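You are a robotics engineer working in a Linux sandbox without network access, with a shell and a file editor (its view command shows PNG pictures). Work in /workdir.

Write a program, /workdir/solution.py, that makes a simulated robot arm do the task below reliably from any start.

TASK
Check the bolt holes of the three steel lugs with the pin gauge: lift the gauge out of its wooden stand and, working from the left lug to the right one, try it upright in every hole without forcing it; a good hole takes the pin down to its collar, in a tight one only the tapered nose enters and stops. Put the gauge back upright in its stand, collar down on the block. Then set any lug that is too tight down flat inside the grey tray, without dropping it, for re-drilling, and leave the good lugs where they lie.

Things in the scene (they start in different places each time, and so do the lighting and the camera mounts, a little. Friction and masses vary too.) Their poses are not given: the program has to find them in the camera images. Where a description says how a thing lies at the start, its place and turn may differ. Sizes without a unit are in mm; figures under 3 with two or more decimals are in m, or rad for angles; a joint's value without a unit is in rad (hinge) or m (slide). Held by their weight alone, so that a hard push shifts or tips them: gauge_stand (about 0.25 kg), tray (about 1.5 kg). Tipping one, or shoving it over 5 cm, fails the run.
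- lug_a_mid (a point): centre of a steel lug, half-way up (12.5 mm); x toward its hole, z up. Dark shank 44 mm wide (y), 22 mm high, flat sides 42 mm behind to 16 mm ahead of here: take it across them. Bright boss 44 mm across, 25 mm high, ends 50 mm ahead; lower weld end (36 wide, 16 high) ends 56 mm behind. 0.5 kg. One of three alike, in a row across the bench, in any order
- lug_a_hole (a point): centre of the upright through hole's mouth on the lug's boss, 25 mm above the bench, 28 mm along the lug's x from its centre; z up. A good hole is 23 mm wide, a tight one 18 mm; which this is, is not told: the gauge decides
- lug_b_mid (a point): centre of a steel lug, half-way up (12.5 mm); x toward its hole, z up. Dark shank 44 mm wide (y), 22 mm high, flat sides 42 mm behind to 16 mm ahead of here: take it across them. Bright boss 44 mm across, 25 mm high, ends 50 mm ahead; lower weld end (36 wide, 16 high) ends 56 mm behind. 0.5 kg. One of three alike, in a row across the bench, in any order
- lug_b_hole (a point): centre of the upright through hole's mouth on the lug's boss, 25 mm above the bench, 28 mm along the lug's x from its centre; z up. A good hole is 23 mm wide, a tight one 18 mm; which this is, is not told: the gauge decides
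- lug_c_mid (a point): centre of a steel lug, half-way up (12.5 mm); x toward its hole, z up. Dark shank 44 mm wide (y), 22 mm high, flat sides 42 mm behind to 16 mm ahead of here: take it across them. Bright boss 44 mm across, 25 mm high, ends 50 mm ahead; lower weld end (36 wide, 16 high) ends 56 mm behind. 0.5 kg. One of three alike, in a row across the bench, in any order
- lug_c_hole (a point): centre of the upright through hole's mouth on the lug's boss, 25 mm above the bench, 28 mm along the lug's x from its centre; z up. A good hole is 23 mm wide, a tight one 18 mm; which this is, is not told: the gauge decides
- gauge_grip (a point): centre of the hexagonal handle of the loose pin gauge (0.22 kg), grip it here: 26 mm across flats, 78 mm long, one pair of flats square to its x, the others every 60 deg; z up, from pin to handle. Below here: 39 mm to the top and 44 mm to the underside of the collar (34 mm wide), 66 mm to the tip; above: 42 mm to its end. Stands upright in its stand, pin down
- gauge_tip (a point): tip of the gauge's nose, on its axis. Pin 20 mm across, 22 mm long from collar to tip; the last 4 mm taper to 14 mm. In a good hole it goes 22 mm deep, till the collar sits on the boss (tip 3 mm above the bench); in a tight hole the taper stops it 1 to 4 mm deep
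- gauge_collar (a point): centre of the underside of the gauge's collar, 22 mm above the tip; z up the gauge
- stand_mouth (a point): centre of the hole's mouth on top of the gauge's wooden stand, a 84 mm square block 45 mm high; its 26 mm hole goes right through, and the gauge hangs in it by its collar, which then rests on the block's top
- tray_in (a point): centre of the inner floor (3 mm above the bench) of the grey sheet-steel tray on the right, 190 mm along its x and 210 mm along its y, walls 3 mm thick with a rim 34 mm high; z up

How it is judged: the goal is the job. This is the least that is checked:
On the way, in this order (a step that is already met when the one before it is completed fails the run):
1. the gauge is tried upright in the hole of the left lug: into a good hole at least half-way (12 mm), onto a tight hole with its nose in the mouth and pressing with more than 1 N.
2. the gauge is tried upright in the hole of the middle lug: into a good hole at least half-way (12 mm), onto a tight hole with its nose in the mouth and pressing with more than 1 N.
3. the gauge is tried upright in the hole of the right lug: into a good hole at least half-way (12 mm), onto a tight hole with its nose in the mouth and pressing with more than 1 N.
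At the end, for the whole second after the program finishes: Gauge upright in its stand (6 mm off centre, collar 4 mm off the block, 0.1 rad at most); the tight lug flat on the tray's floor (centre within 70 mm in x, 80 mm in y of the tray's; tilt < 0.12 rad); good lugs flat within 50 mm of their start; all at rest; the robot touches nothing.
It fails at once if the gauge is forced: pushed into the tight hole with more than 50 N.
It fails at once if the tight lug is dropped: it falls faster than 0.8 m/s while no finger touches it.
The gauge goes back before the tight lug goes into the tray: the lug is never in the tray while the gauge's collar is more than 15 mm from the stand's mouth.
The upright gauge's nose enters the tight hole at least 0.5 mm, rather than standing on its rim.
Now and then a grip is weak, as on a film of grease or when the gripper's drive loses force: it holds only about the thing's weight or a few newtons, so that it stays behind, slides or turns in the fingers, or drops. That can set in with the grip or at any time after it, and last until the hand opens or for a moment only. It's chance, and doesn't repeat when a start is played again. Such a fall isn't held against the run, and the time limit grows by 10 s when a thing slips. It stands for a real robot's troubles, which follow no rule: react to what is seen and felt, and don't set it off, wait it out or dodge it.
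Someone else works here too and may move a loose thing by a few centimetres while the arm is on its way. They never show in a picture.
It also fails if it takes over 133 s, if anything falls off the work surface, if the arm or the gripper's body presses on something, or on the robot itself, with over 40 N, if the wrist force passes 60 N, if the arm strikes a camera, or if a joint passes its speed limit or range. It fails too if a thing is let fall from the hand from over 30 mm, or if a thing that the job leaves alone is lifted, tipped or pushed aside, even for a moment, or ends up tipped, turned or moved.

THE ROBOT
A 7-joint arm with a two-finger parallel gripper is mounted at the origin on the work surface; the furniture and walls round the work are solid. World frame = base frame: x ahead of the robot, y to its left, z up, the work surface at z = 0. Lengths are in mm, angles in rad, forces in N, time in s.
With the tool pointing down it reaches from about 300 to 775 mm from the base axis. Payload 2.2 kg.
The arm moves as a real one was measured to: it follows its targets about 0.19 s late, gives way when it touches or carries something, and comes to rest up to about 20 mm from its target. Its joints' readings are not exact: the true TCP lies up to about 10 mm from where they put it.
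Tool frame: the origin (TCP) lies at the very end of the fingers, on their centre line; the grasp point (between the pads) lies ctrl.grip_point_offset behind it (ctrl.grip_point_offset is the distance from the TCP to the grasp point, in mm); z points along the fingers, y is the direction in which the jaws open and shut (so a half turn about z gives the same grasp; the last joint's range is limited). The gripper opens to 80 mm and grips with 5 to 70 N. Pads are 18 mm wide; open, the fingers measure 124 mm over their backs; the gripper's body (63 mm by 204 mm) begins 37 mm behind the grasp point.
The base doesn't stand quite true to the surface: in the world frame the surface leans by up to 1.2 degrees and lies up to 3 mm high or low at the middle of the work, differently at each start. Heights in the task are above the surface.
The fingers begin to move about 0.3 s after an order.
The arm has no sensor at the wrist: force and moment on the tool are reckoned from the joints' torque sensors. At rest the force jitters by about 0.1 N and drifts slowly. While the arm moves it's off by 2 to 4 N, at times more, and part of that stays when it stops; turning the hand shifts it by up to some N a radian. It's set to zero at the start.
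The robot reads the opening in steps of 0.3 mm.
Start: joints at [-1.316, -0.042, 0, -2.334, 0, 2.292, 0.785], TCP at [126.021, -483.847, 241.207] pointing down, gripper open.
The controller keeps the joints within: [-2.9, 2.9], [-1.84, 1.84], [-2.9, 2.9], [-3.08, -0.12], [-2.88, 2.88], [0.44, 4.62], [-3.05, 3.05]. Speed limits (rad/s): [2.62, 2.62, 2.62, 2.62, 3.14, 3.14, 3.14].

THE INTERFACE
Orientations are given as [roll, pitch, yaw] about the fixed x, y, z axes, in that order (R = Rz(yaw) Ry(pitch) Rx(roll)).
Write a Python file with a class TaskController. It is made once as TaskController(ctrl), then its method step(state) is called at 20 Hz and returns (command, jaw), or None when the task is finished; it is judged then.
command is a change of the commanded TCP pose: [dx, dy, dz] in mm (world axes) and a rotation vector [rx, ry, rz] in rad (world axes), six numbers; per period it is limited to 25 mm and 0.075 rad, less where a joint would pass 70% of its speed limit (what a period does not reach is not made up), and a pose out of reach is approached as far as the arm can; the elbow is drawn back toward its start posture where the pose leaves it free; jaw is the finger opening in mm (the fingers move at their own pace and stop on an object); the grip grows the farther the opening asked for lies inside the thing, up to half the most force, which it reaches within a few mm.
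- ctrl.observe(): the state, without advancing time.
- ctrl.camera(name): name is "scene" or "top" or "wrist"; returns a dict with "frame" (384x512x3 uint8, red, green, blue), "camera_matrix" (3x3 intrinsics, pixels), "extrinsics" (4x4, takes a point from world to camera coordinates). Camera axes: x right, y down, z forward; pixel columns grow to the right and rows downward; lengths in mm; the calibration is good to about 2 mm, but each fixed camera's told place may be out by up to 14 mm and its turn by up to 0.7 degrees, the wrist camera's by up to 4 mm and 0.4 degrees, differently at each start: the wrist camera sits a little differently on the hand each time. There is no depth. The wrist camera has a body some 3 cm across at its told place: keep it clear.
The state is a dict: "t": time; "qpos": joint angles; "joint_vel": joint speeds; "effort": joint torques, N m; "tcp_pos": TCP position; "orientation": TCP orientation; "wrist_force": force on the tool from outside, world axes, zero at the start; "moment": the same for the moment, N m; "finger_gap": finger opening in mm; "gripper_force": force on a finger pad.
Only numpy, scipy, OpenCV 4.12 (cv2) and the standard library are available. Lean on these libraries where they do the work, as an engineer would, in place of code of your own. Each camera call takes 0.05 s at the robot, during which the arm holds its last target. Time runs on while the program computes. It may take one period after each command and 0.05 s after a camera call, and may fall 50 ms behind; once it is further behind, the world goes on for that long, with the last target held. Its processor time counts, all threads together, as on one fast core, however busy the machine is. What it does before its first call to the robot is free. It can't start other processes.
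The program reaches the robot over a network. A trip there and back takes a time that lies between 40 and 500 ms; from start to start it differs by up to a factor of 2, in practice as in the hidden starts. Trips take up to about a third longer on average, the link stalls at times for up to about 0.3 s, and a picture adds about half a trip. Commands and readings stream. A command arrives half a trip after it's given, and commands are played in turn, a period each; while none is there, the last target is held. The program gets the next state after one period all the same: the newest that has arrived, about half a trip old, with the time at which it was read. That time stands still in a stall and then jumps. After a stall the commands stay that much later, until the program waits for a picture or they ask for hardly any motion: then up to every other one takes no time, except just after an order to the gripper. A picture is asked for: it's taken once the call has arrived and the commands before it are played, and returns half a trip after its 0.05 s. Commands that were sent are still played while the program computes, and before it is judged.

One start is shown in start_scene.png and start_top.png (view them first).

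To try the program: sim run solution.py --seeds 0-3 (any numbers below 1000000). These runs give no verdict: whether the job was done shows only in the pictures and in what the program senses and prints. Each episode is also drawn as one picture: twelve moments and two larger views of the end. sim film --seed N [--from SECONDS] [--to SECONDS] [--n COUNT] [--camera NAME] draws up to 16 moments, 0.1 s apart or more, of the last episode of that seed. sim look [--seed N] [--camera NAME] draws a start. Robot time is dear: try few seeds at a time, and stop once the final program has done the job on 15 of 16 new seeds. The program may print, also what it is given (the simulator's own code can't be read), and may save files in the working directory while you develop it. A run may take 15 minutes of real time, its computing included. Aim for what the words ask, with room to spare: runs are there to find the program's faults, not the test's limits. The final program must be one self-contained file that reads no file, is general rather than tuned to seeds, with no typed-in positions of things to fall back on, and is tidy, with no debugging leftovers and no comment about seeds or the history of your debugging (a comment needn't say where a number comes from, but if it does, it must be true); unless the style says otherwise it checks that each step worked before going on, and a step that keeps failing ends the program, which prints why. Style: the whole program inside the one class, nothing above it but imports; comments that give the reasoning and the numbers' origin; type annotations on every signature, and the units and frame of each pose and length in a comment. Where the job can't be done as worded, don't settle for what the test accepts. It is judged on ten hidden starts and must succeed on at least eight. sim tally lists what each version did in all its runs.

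View /workdir/start_scene.png

View /workdir/start_top.png

```bash
cd /workdir; ls -la; sim --help; sim run --help; sim look --help; sim film --help; nproc; python3 -V; python3 -c "import matplotlib"
```

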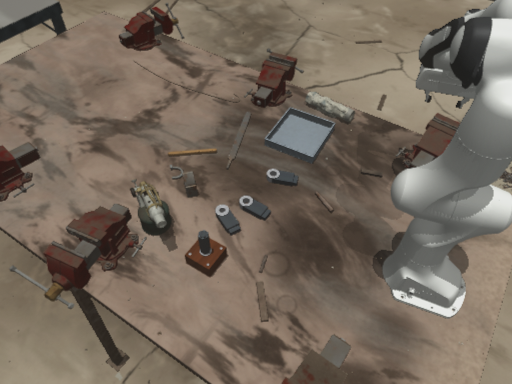

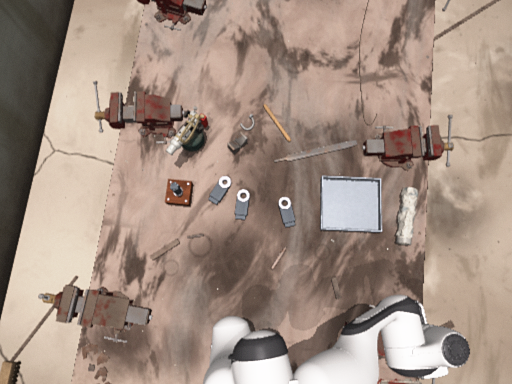

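```text
total 572
drwxr-xr-x  3 agent agent   4096 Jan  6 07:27 .
drwxr-xr-x 23 root  root    4096 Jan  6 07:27 ..
drwxr-xr-x  2 agent agent   4096 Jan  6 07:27 pics
-rw-r--r--  1 agent agent 256236 Jan  1  1970 start_scene.png
-rw-r--r--  1 agent agent 314268 Jan  1  1970 start_top.png
usage: sim [-h] {run,look,film,tally} ...

positional arguments:
  {run,look,film,tally}

options:
  -h, --help            show this help message and exit
usage: sim run [-h] [--seeds SEEDS] [--film] program

positional arguments:
  program

options:
  -h, --help     show this help message and exit
  --seeds SEEDS
  --film
usage: sim look [-h] [--seed SEED] [--camera CAMERA]

options:
  -h, --help       show this help message and exit
  --seed SEED
  --camera CAMERA
usage: sim film [-h] [--seed SEED] [--from START] [--to STOP] [--n N]
                [--camera CAMERA]

options:
  -h, --help       show this help message and exit
  --seed SEED
  --from START
  --to STOP
  --n N
  --camera CAMERA
4
Python 3.13.15
Traceback (most recent call last):
  File "<string>", line 1, in <module>
    import matplotlib
ModuleNotFoundError: No module named 'matplotlib'
```

```bash
cd /workdir; for s in 1 2 3 4 5 6; do sim look --seed $s --camera top; done; sim look --seed 1 --camera wrist; sim look --seed 1; ls pics; sim tally; python3 -c "import cv2,scipy,numpy;print(cv2.__version__,scipy.__version__,numpy.__version__)"
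```

```text
picture: /workdir/pics/look_1.png
picture: /workdir/pics/look_2.png
picture: /workdir/pics/look_3.png
picture: /workdir/pics/look_4.png
picture: /workdir/pics/look_5.png
picture: /workdir/pics/look_6.png
picture: /workdir/pics/look_7.png
picture: /workdir/pics/look_8.png
look_1.png
look_2.png
look_3.png
look_4.png
look_5.png
look_6.png
look_7.png
look_8.png
no runs yet
4.12.0 1.16.1 2.3.5
```

```bash
cd /workdir; python3 -c "
import cv2,numpy as np
im=[cv2.imread(f'pics/look_{i}.png') for i in range(1,9)]
print([i.shape for i in im])
im=[cv2.resize(i,(512,384)) for i in im]+[im[0][:384,:512]*0]
cv2.imwrite('m.png',np.vstack([np.hstack(im[i:i+3]) for i in (0,3,6)]))"
```

View /workdir/m.png

```text
[(384, 512, 3), (384, 512, 3), (384, 512, 3), (384, 512, 3), (384, 512, 3), (384, 512, 3), (384, 512, 3), (384, 512, 3)]
```

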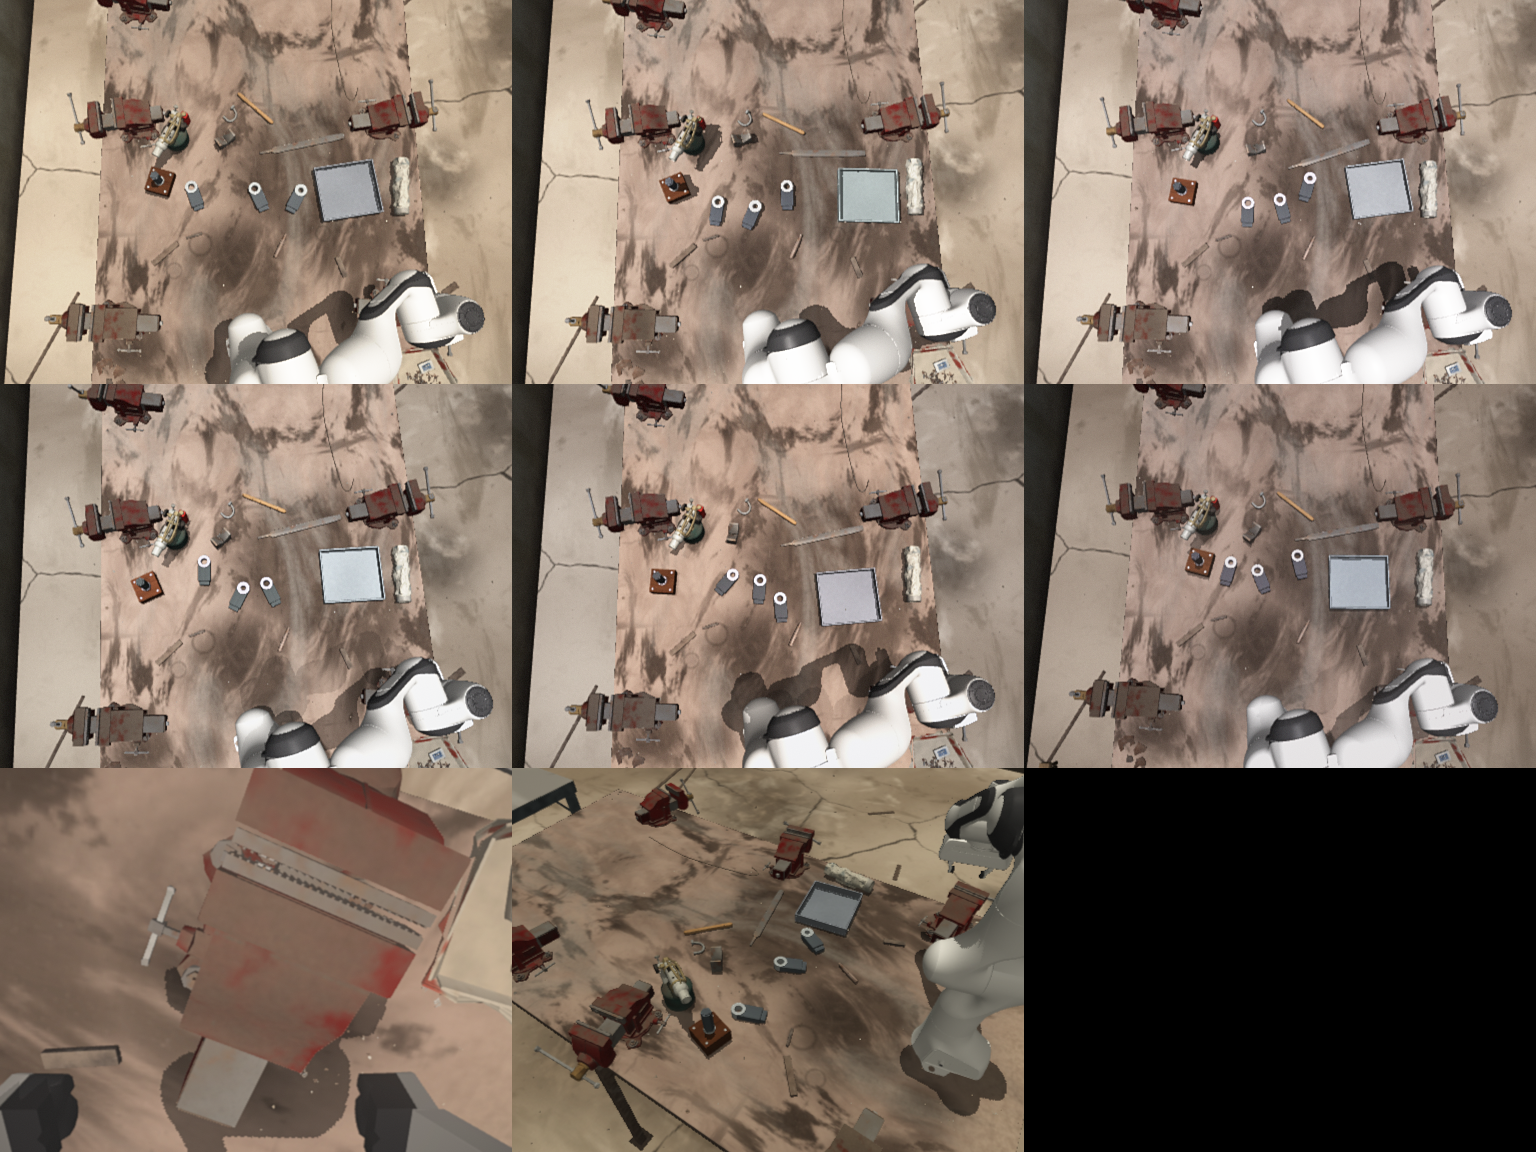

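```bash
mkdir -p /workdir/dev/d && cd /workdir && cat > dev/p1.py <<'E'
import numpy as np, cv2, pickle, time
from scipy.spatial.transform import Rotation as Rot
class TaskController:
    def __init__(s, ctrl):
        s.c=ctrl; s.log=[]; s.pics=[]; s.g=s.run(); s.st=ctrl.observe()
        np.set_printoptions(precision=3,suppress=True,linewidth=150)
        print(s.st, ctrl.grip_point_offset, [a for a in dir(ctrl) if a[0]!='_'])
        s.p=np.array(s.st['tcp_pos'],float); s.R=Rot.from_euler('xyz',s.st['orientation']); s.jaw=80
    def step(s,st):
        s.st=st; s.log.append((dict(st),s.p.copy(),s.R.as_rotvec()))
        try: return next(s.g), s.jaw
        except StopIteration:
            pickle.dump((s.log,s.pics),open('/workdir/dev/d/p1.pkl','wb')); return None
    def pic(s,n):
        t=s.c.observe()['t']; c=s.c.camera(n); o=s.c.observe(); s.pics.append((n,c,o)); print(n,t,o['t'],list(c)); return c
    def move(s,p,yaw,v=250,tilt=0):
        R=Rot.from_euler('xyz',[np.pi,tilt,yaw]); d=np.array(p)-s.p; r=(R*s.R.inv()).as_rotvec()
        n=int(max(np.linalg.norm(d)/v,np.linalg.norm(r)/0.8,.3)*20*1.5)
        u=np.diff((1-np.cos(np.linspace(0,np.pi,n+1)))/2)
        for k in u:
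            s.p=s.p+d*k; s.R=Rot.from_rotvec(r*k)*s.R
            yield np.r_[d*k,r*k]
    def wait(s,t):
        for _ in range(int(t*20)): yield np.zeros(6)
    def run(s):
        for n in ('top','scene','wrist'):
            c=s.pic(n); print(c['camera_matrix'],np.linalg.inv(c['extrinsics']))
        yield from s.move([300,-350,300],-0.8)
        for p in ([480,-250,250],[480,-80,250],[480,80,250],[480,250,250],[480,250,170],[500,100,170],[500,100,100],[500,-50,100]):
            yield from s.move(p,0); yield from s.wait(2)
            c=s.pic('wrist'); print(p,s.st['tcp_pos']-s.p,(Rot.from_euler('xyz',s.st['orientation'])*s.R.inv()).as_rotvec(),s.st['wrist_force'])
        T=np.eye(4); o=s.c.observe(); T[:3,:3]=Rot.from_euler('xyz',o['orientation']).as_matrix(); T[:3,3]=o['tcp_pos']
        print(np.linalg.inv(T)@np.linalg.inv(c['extrinsics']))
        for d in ([1,0,0],[1,0,0],[1,0,0],[-1,0,0],[-1,0,0],[-1,0,0],[-2,0,0],[0,2,0],[0,2,0],[0,-2,0],[0,-2,0],[0,0,-2],[0,0,-2],[0,0,2],[0,0,2]):
            yield from s.move(s.p+np.array(d)*2,0); yield from s.wait(1)
            print(s.p,s.st['tcp_pos'],s.st['wrist_force'])
        s.pic('top'); s.pic('scene')
E
time sim run dev/p1.py --seeds 1
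```

```text
seed 1: ran (54.23 s)
  peaks (forces smoothed over 0.04 s; joint_speed as a share of its limit): {'wrist_N': 1.75, 'joint_speed': 0.18}
  printed:
    {'t': 0.0, 'qpos': array([-1.316, -0.039,  0.   , -2.334, -0.   ,  2.293,  0.785]), 'joint_vel': array([-0.001,  0.   ,  0.002,  0.001,  0.001,  0.001,  0.001]), 'effort': array([  0.423, -27.109,   0.458,  20.909,   0.496,   2.35 ,  -0.019]), 'tcp_pos': array([ 126.01 , -483.878,  240.047]), 'orientation': array([ 3.142,  0.002, -1.316]), 'wrist_force': array([0., 0., 0.]), 'moment': array([ 0.002, -0.005,  0.001]), 'gripper_force': 0.0, 'finger_gap': 80.388} 8.8 ['Unreachable', 'camera', 'grip_point_offset', 'observe']
    top 0.0 0.3667 ['frame', 'camera_matrix', 'extrinsics']
    [[439.773   0.    249.671]
     [  0.    439.773 192.024]
     [  0.      0.      1.   ]] [[  -0.019   -0.987    0.163  244.75 ]
     [  -1.       0.019   -0.001   24.256]
     [  -0.002   -0.163   -0.987 1541.699]
     [   0.       0.       0.       1.   ]]
    scene 0.3667 0.8833 ['frame', 'camera_matrix', 'extrinsics']
    [[408.089   0.    258.165]
     [  0.    408.089 188.205]
     [  0.      0.      1.   ]] [[  -0.845   -0.408    0.344  109.001]
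     [  -0.534    0.636   -0.557  730.93 ]
     [   0.008   -0.654   -0.756 1020.013]
     [   0.       0.       0.       1.   ]]
    wrist 0.8833 1.3917 ['frame', 'camera_matrix', 'extrinsics']
    [[380.64    0.    256.804]
     [  0.    380.64  194.756]
     [  0.      0.      1.   ]] [[  -0.968   -0.239   -0.081  134.463]
     [  -0.253    0.917    0.309 -553.338]
     [   0.001    0.319   -0.948  331.145]
     [   0.       0.       0.       1.   ]]
    wrist 6.1917 6.7083 ['frame', 'camera_matrix', 'extrinsics']
    [480, -250, 250] [-5.352  3.064 -1.485] [ 0.008  0.008 -0.017] [0.09  3.888 0.661]
    wrist 9.7083 10.2333 ['frame', 'camera_matrix', 'extrinsics']
    [480, -80, 250] [ 2.339 -2.638 -1.88 ] [0.002 0.02  0.02 ] [1.432 4.019 1.088]
    wrist 13.175 13.7 ['frame', 'camera_matrix', 'extrinsics']
    [480, 80, 250] [-0.223 -1.826 -2.31 ] [-0.003  0.018  0.019] [ 1.294  2.372 -0.354]
    wrist 16.7 17.2167 ['frame', 'camera_matrix', 'extrinsics']
    [480, 250, 250] [-3.412 -2.16  -2.517] [ 0.007 -0.003  0.013] [-0.452  2.805 -0.075]
    wrist 19.6667 20.175 ['frame', 'camera_matrix', 'extrinsics']
    [480, 250, 170] [-2.275 -1.855 -6.543] [-0.005  0.02   0.015] [1.17  1.924 1.155]
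    wrist 23.0833 23.6 ['frame', 'camera_matrix', 'extrinsics']
    [500, 100, 170] [ 3.881 -0.15  -4.479] [-0.019  0.018 -0.005] [1.727 3.743 0.921]
    wrist 26.05 26.5667 ['frame', 'camera_matrix', 'extrinsics']
    [500, 100, 100] [-3.351 -1.587 -3.942] [-0.017  0.011 -0.003] [1.934 3.723 0.024]
    wrist 29.4667 29.9833 ['frame', 'camera_matrix', 'extrinsics']
    [500, -50, 100] [ 2.227 -0.741 -4.817] [-0.007  0.018 -0.005] [ 2.267  3.64  -1.   ]
    [[  0.001  -0.948  -0.317  69.157]
     [  1.      0.      0.001   9.28 ]
     [ -0.001  -0.317   0.948 -91.269]
     [  0.      0.      0.      1.   ]]
    [502. -50. 100.] [502.226 -50.055  95.033] [ 2.331  3.376 -0.938]
    [504. -50. 100.] [502.295 -49.559  95.01 ] [ 1.759  3.375 -0.626]
    [506. -50. 100.] [502.777 -49.278  95.275] [ 1.096  3.247 -0.837]
    [504. -50. 100.] [502.735 -49.375  95.236] [ 1.024  3.283 -0.586]
    [502. -50. 100.] [502.717 -49.603  95.221] [ 1.25   3.411 -0.533]
    [500. -50. 100.] [502.688 -49.812  95.228] [ 1.426  3.574 -0.803]
    [496. -50. 100.] [500.199 -49.964  94.297] [ 1.861  4.075 -0.346]
    [496. -46. 100.] [500.121 -46.763  94.283] [ 1.931  3.271 -0.397]
    [496. -42. 100.] [500.028 -43.872  94.297] [ 1.452  3.161 -0.431]
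    [496. -46. 100.] [499.994 -44.613  94.307] [ 1.433  3.549 -0.289]
    [496. -50. 100.] [499.657 -48.218  94.292] [1.818 4.847 0.002]
    [496. -50.  96.] [498.734 -48.14   93.33 ] [2.277 4.453 0.132]
    [496. -50.  92.] [497.456 -48.06   92.094] [3.079 4.13  1.225]
    [496. -50.  96.] [497.443 -48.058  92.1  ] [3.228 4.058 1.203]
    [496. -50. 100.] [498.315 -48.129  93.933] [ 2.078  4.044 -0.084]
    top 51.7417 52.275 ['frame', 'camera_matrix', 'extrinsics']
    scene 52.275 52.7833 ['frame', 'camera_matrix', 'extrinsics']
seed 1 drawn, picture: /workdir/pics/film_1_1.png
1 run

real	3m22.818s
user	0m0.071s
sys	0m0.013s
```

```bash
cd /workdir; python3 -c "
import cv2,numpy as np,pickle
L,P=pickle.load(open('dev/d/p1.pkl','rb'))
im=[p[1]['frame'][...,::-1] for p in P][3:12]
cv2.imwrite('m.png',np.vstack([np.hstack(im[i:i+3]) for i in (0,3,6)]))"
```

View /workdir/m.png

View /workdir/pics/film_1_1.png

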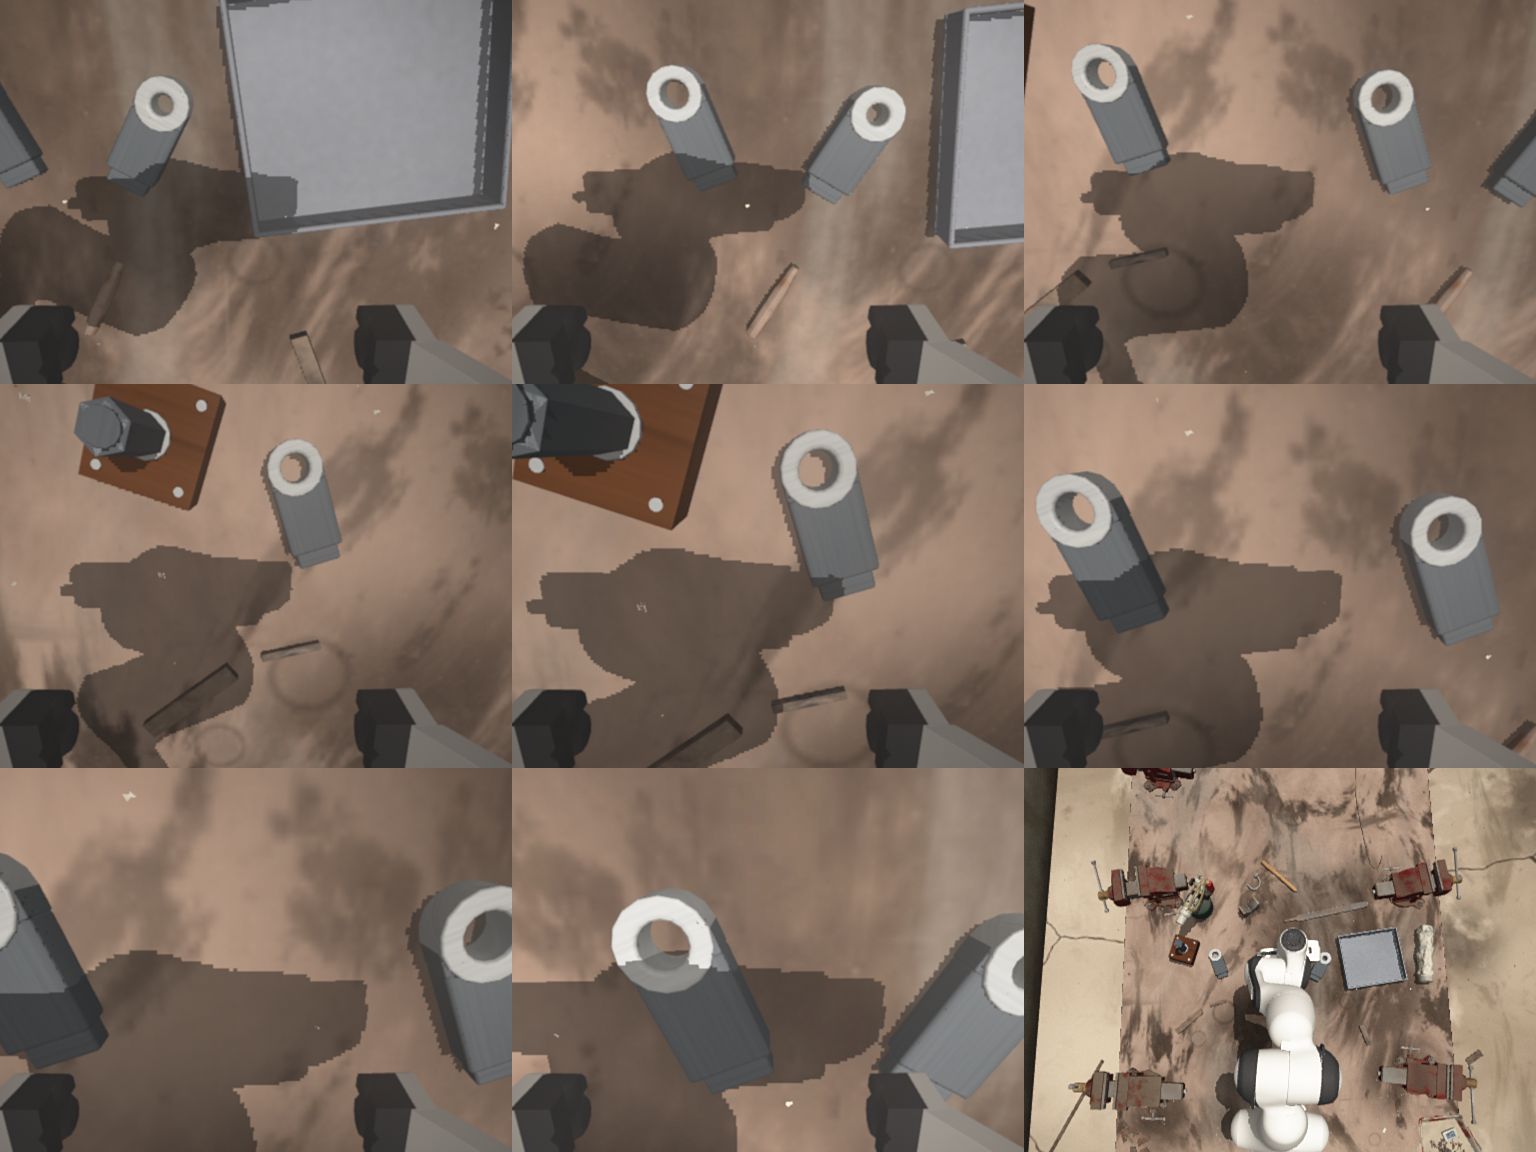

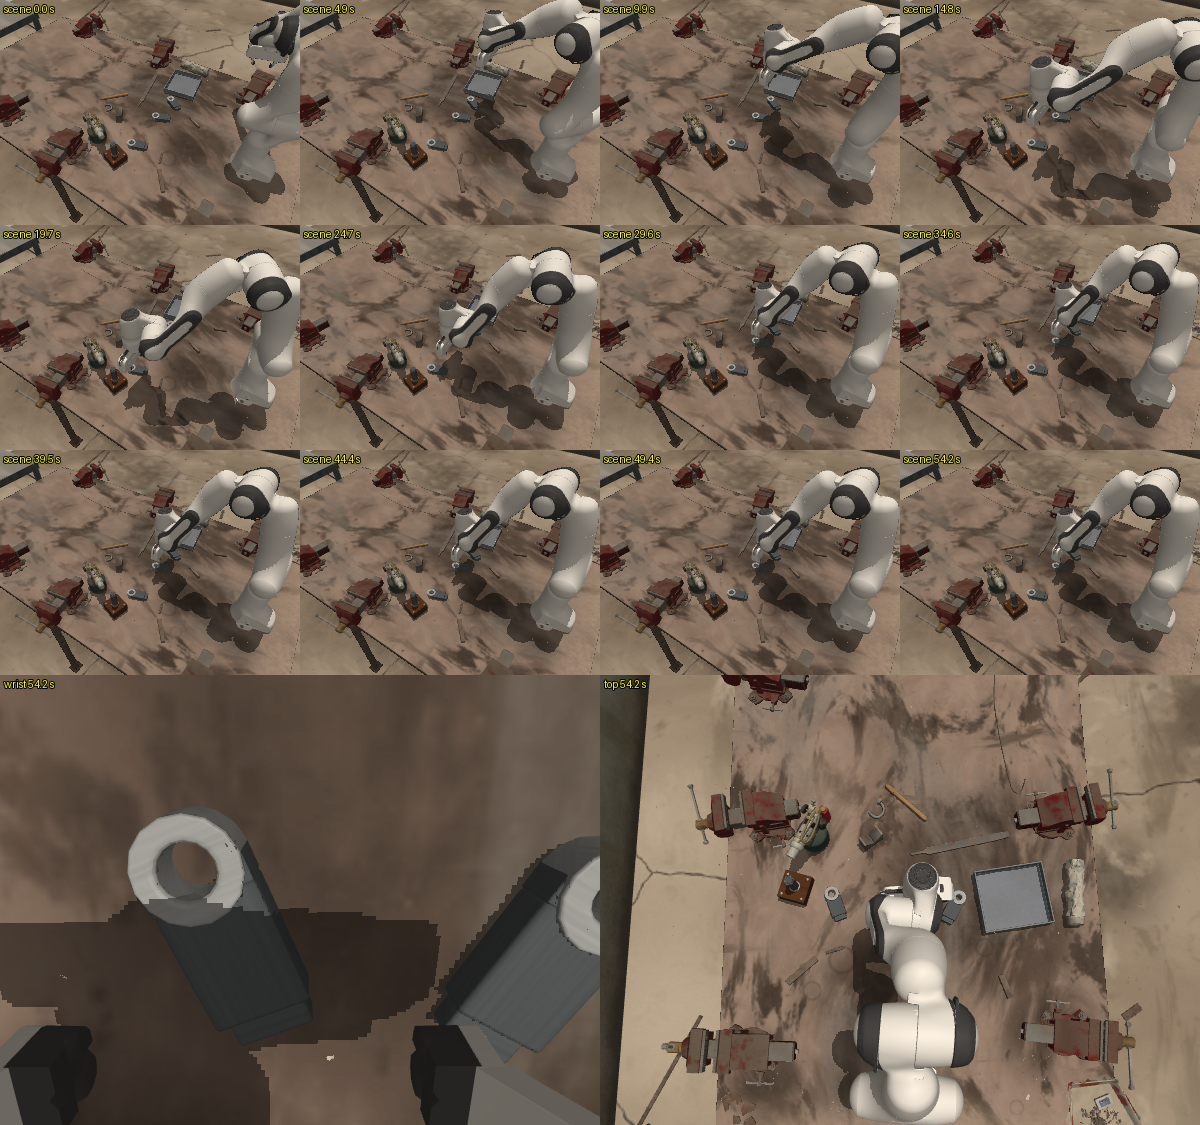

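```bash
cd /workdir; cat > dev/kin.py <<'E'
import numpy as np, cv2
from scipy.spatial.transform import Rotation as Rot
np.set_printoptions(precision=3,suppress=True,linewidth=190)
DH=[(0,333,0),(0,0,-np.pi/2),(0,316,np.pi/2),(82.5,0,np.pi/2),(-82.5,384,-np.pi/2),(0,0,np.pi/2),(88,0,np.pi/2)]
def fk(q,L=107+112.2):
    T=np.eye(4); zs=[];ps=[]
    for (a,d,al),t in zip(DH,q):
        ca,sa,c,s=np.cos(al),np.sin(al),np.cos(t),np.sin(t)
        T=T@np.array([[c,-s,0,a],[s*ca,c*ca,-sa,-d*sa],[s*sa,c*sa,ca,d*ca],[0,0,0,1]])
        zs.append(T[:3,2]);ps.append(T[:3,3])
    E=np.eye(4);E[:3,:3]=Rot.from_euler('z',-np.pi/4).as_matrix();E[2,3]=L
    T=T@E
    J=np.array([np.r_[np.cross(z,T[:3,3]-p)/1000,z] for z,p in zip(zs,ps)]).T
    return T,J
def plot(series,fn,W=1500,H=200):
    rows=[]
    for name,t,ys in series:
        im=np.full((H,W,3),255,np.uint8); ys=np.array(ys).reshape(len(t),-1); lo,hi=np.nanmin(ys),np.nanmax(ys)+1e-9
        X=(t-t[0])/(t[-1]-t[0])*(W-1)
        for k in range(int(t[0])+1,int(t[-1])+1):
            x=int((k-t[0])/(t[-1]-t[0])*(W-1)); cv2.line(im,(x,0),(x,H),(200,200,200) if k%5==0 else (240,240,240))
            if k%5==0: cv2.putText(im,str(k),(x,H-3),0,.35,(0,0,0))
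        if lo<0<hi: y=int((hi)/(hi-lo)*(H-1)); cv2.line(im,(0,y),(W,y),(150,150,150))
        for y,c in zip(ys.T,[(0,0,255),(0,160,0),(255,0,0),(0,0,0),(200,0,200),(0,160,200),(160,160,0)]):
            cv2.polylines(im,[np.c_[X,(hi-y)/(hi-lo)*(H-1)].astype(np.int32)],False,c,1,cv2.LINE_AA)
        cv2.putText(im,f'{name} [{lo:.3f},{hi:.3f}]',(3,12),0,.45,(0,0,0)); im[-1]=0; rows.append(im)
    cv2.imwrite(fn,np.vstack(rows))
E
cat > dev/a1.py <<'E'
from kin import *
import pickle
L,P=pickle.load(open('d/p1.pkl','rb'))
for i in (0,200,400,600):
    s=L[i][0]; T,J=fk(s['qpos']); print(T[:3,3]-s['tcp_pos'],(Rot.from_matrix(T[:3,:3])*Rot.from_euler('xyz',s['orientation']).inv()).as_rotvec(),s['qpos'])
for n,c,o in P:
    if n=='wrist':
        T,_=fk(o['qpos']); M=np.linalg.inv(T)@np.linalg.inv(c['extrinsics']); print(M[:3,3],Rot.from_matrix(M[:3,:3]).as_rotvec())
t=np.array([l[0]['t'] for l in L]); print(np.diff(t)[:120])
g=lambda k:np.array([l[0][k] for l in L])
pc=np.array([l[1] for l in L]); 
er=np.array([(Rot.from_euler('xyz',l[0]['orientation'])*Rot.from_rotvec(l[2]).inv()).as_rotvec() for l in L])
ep=g('tcp_pos')-pc
dq=np.array([np.linalg.pinv(fk(l[0]['qpos'])[1])@np.r_[a/1000,b] for l,a,b in zip(L,ep,er)])
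plot([('ep',t,np.clip(ep,-10,10)),('er',t,np.clip(er,-.04,.04)),('dq',t,np.clip(dq,-.04,.04)),('qd',t,np.clip(g('joint_vel'),-.05,.05)),('F',t,g('wrist_force')),('M',t,g('moment'))],'../m.png')
E
cd dev; python3 a1.py
```

View /workdir/m.png

```text
[-0. -0.  0.] [ 0. -0.  0.] [-1.316 -0.039  0.    -2.334 -0.     2.293  0.785]
[ 0. -0. -0.] [0. 0. 0.] [-0.021 -0.083  0.182 -2.358  0.014  2.258  0.917]
[ 0. -0.  0.] [0. 0. 0.] [ 0.247  0.245 -0.046 -2.372 -0.01   2.606  0.998]
[-0. -0.  0.] [ 0. -0.  0.] [-0.071  0.277 -0.026 -2.37   0.017  2.63   0.681]
[ 69.15    9.301 -91.247] [-0.254 -0.253  1.555]
[ 69.105   9.395 -91.277] [-0.254 -0.253  1.556]
[ 69.144   9.388 -91.246] [-0.254 -0.253  1.555]
[ 69.151   9.356 -91.199] [-0.255 -0.252  1.555]
[ 69.154   9.378 -91.234] [-0.254 -0.253  1.555]
[ 69.163   9.366 -91.235] [-0.254 -0.253  1.555]
[ 69.141   9.296 -91.256] [-0.254 -0.253  1.555]
[ 69.135   9.302 -91.243] [-0.254 -0.253  1.555]
[ 69.157   9.28  -91.269] [-0.255 -0.252  1.555]
[1.442 0.05  0.042 0.058 0.05  0.042 0.058 0.05  0.042 0.05  0.058 0.05  0.05  0.05  0.05  0.05  0.05  0.05  0.05  0.05  0.042 0.058 0.05  0.042 0.058 0.05  0.042 0.058 0.05  0.05  0.05
 0.05  0.05  0.05  0.05  0.05  0.05  0.05  0.05  0.05  0.05  0.05  0.05  0.042 0.058 0.042 0.058 0.05  0.05  0.05  0.05  0.05  0.05  0.05  0.05  0.05  0.05  0.05  0.05  0.05  0.05  0.05
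 0.05  0.05  0.05  0.05  0.05  0.05  0.05  0.05  0.05  0.05  0.05  0.05  0.05  0.05  0.05  0.042 0.058 0.042 0.058 0.05  0.042 0.058 0.05  0.05  0.05  0.05  0.042 0.058 0.042 0.058 0.05
 0.05  0.042 0.058 0.567 0.05  0.05  0.042 0.05  0.058 0.05  0.042 0.058 0.05  0.042 0.058 0.05  0.05  0.05  0.05  0.05  0.05  0.042 0.058 0.05  0.05  0.05  0.05 ]
```

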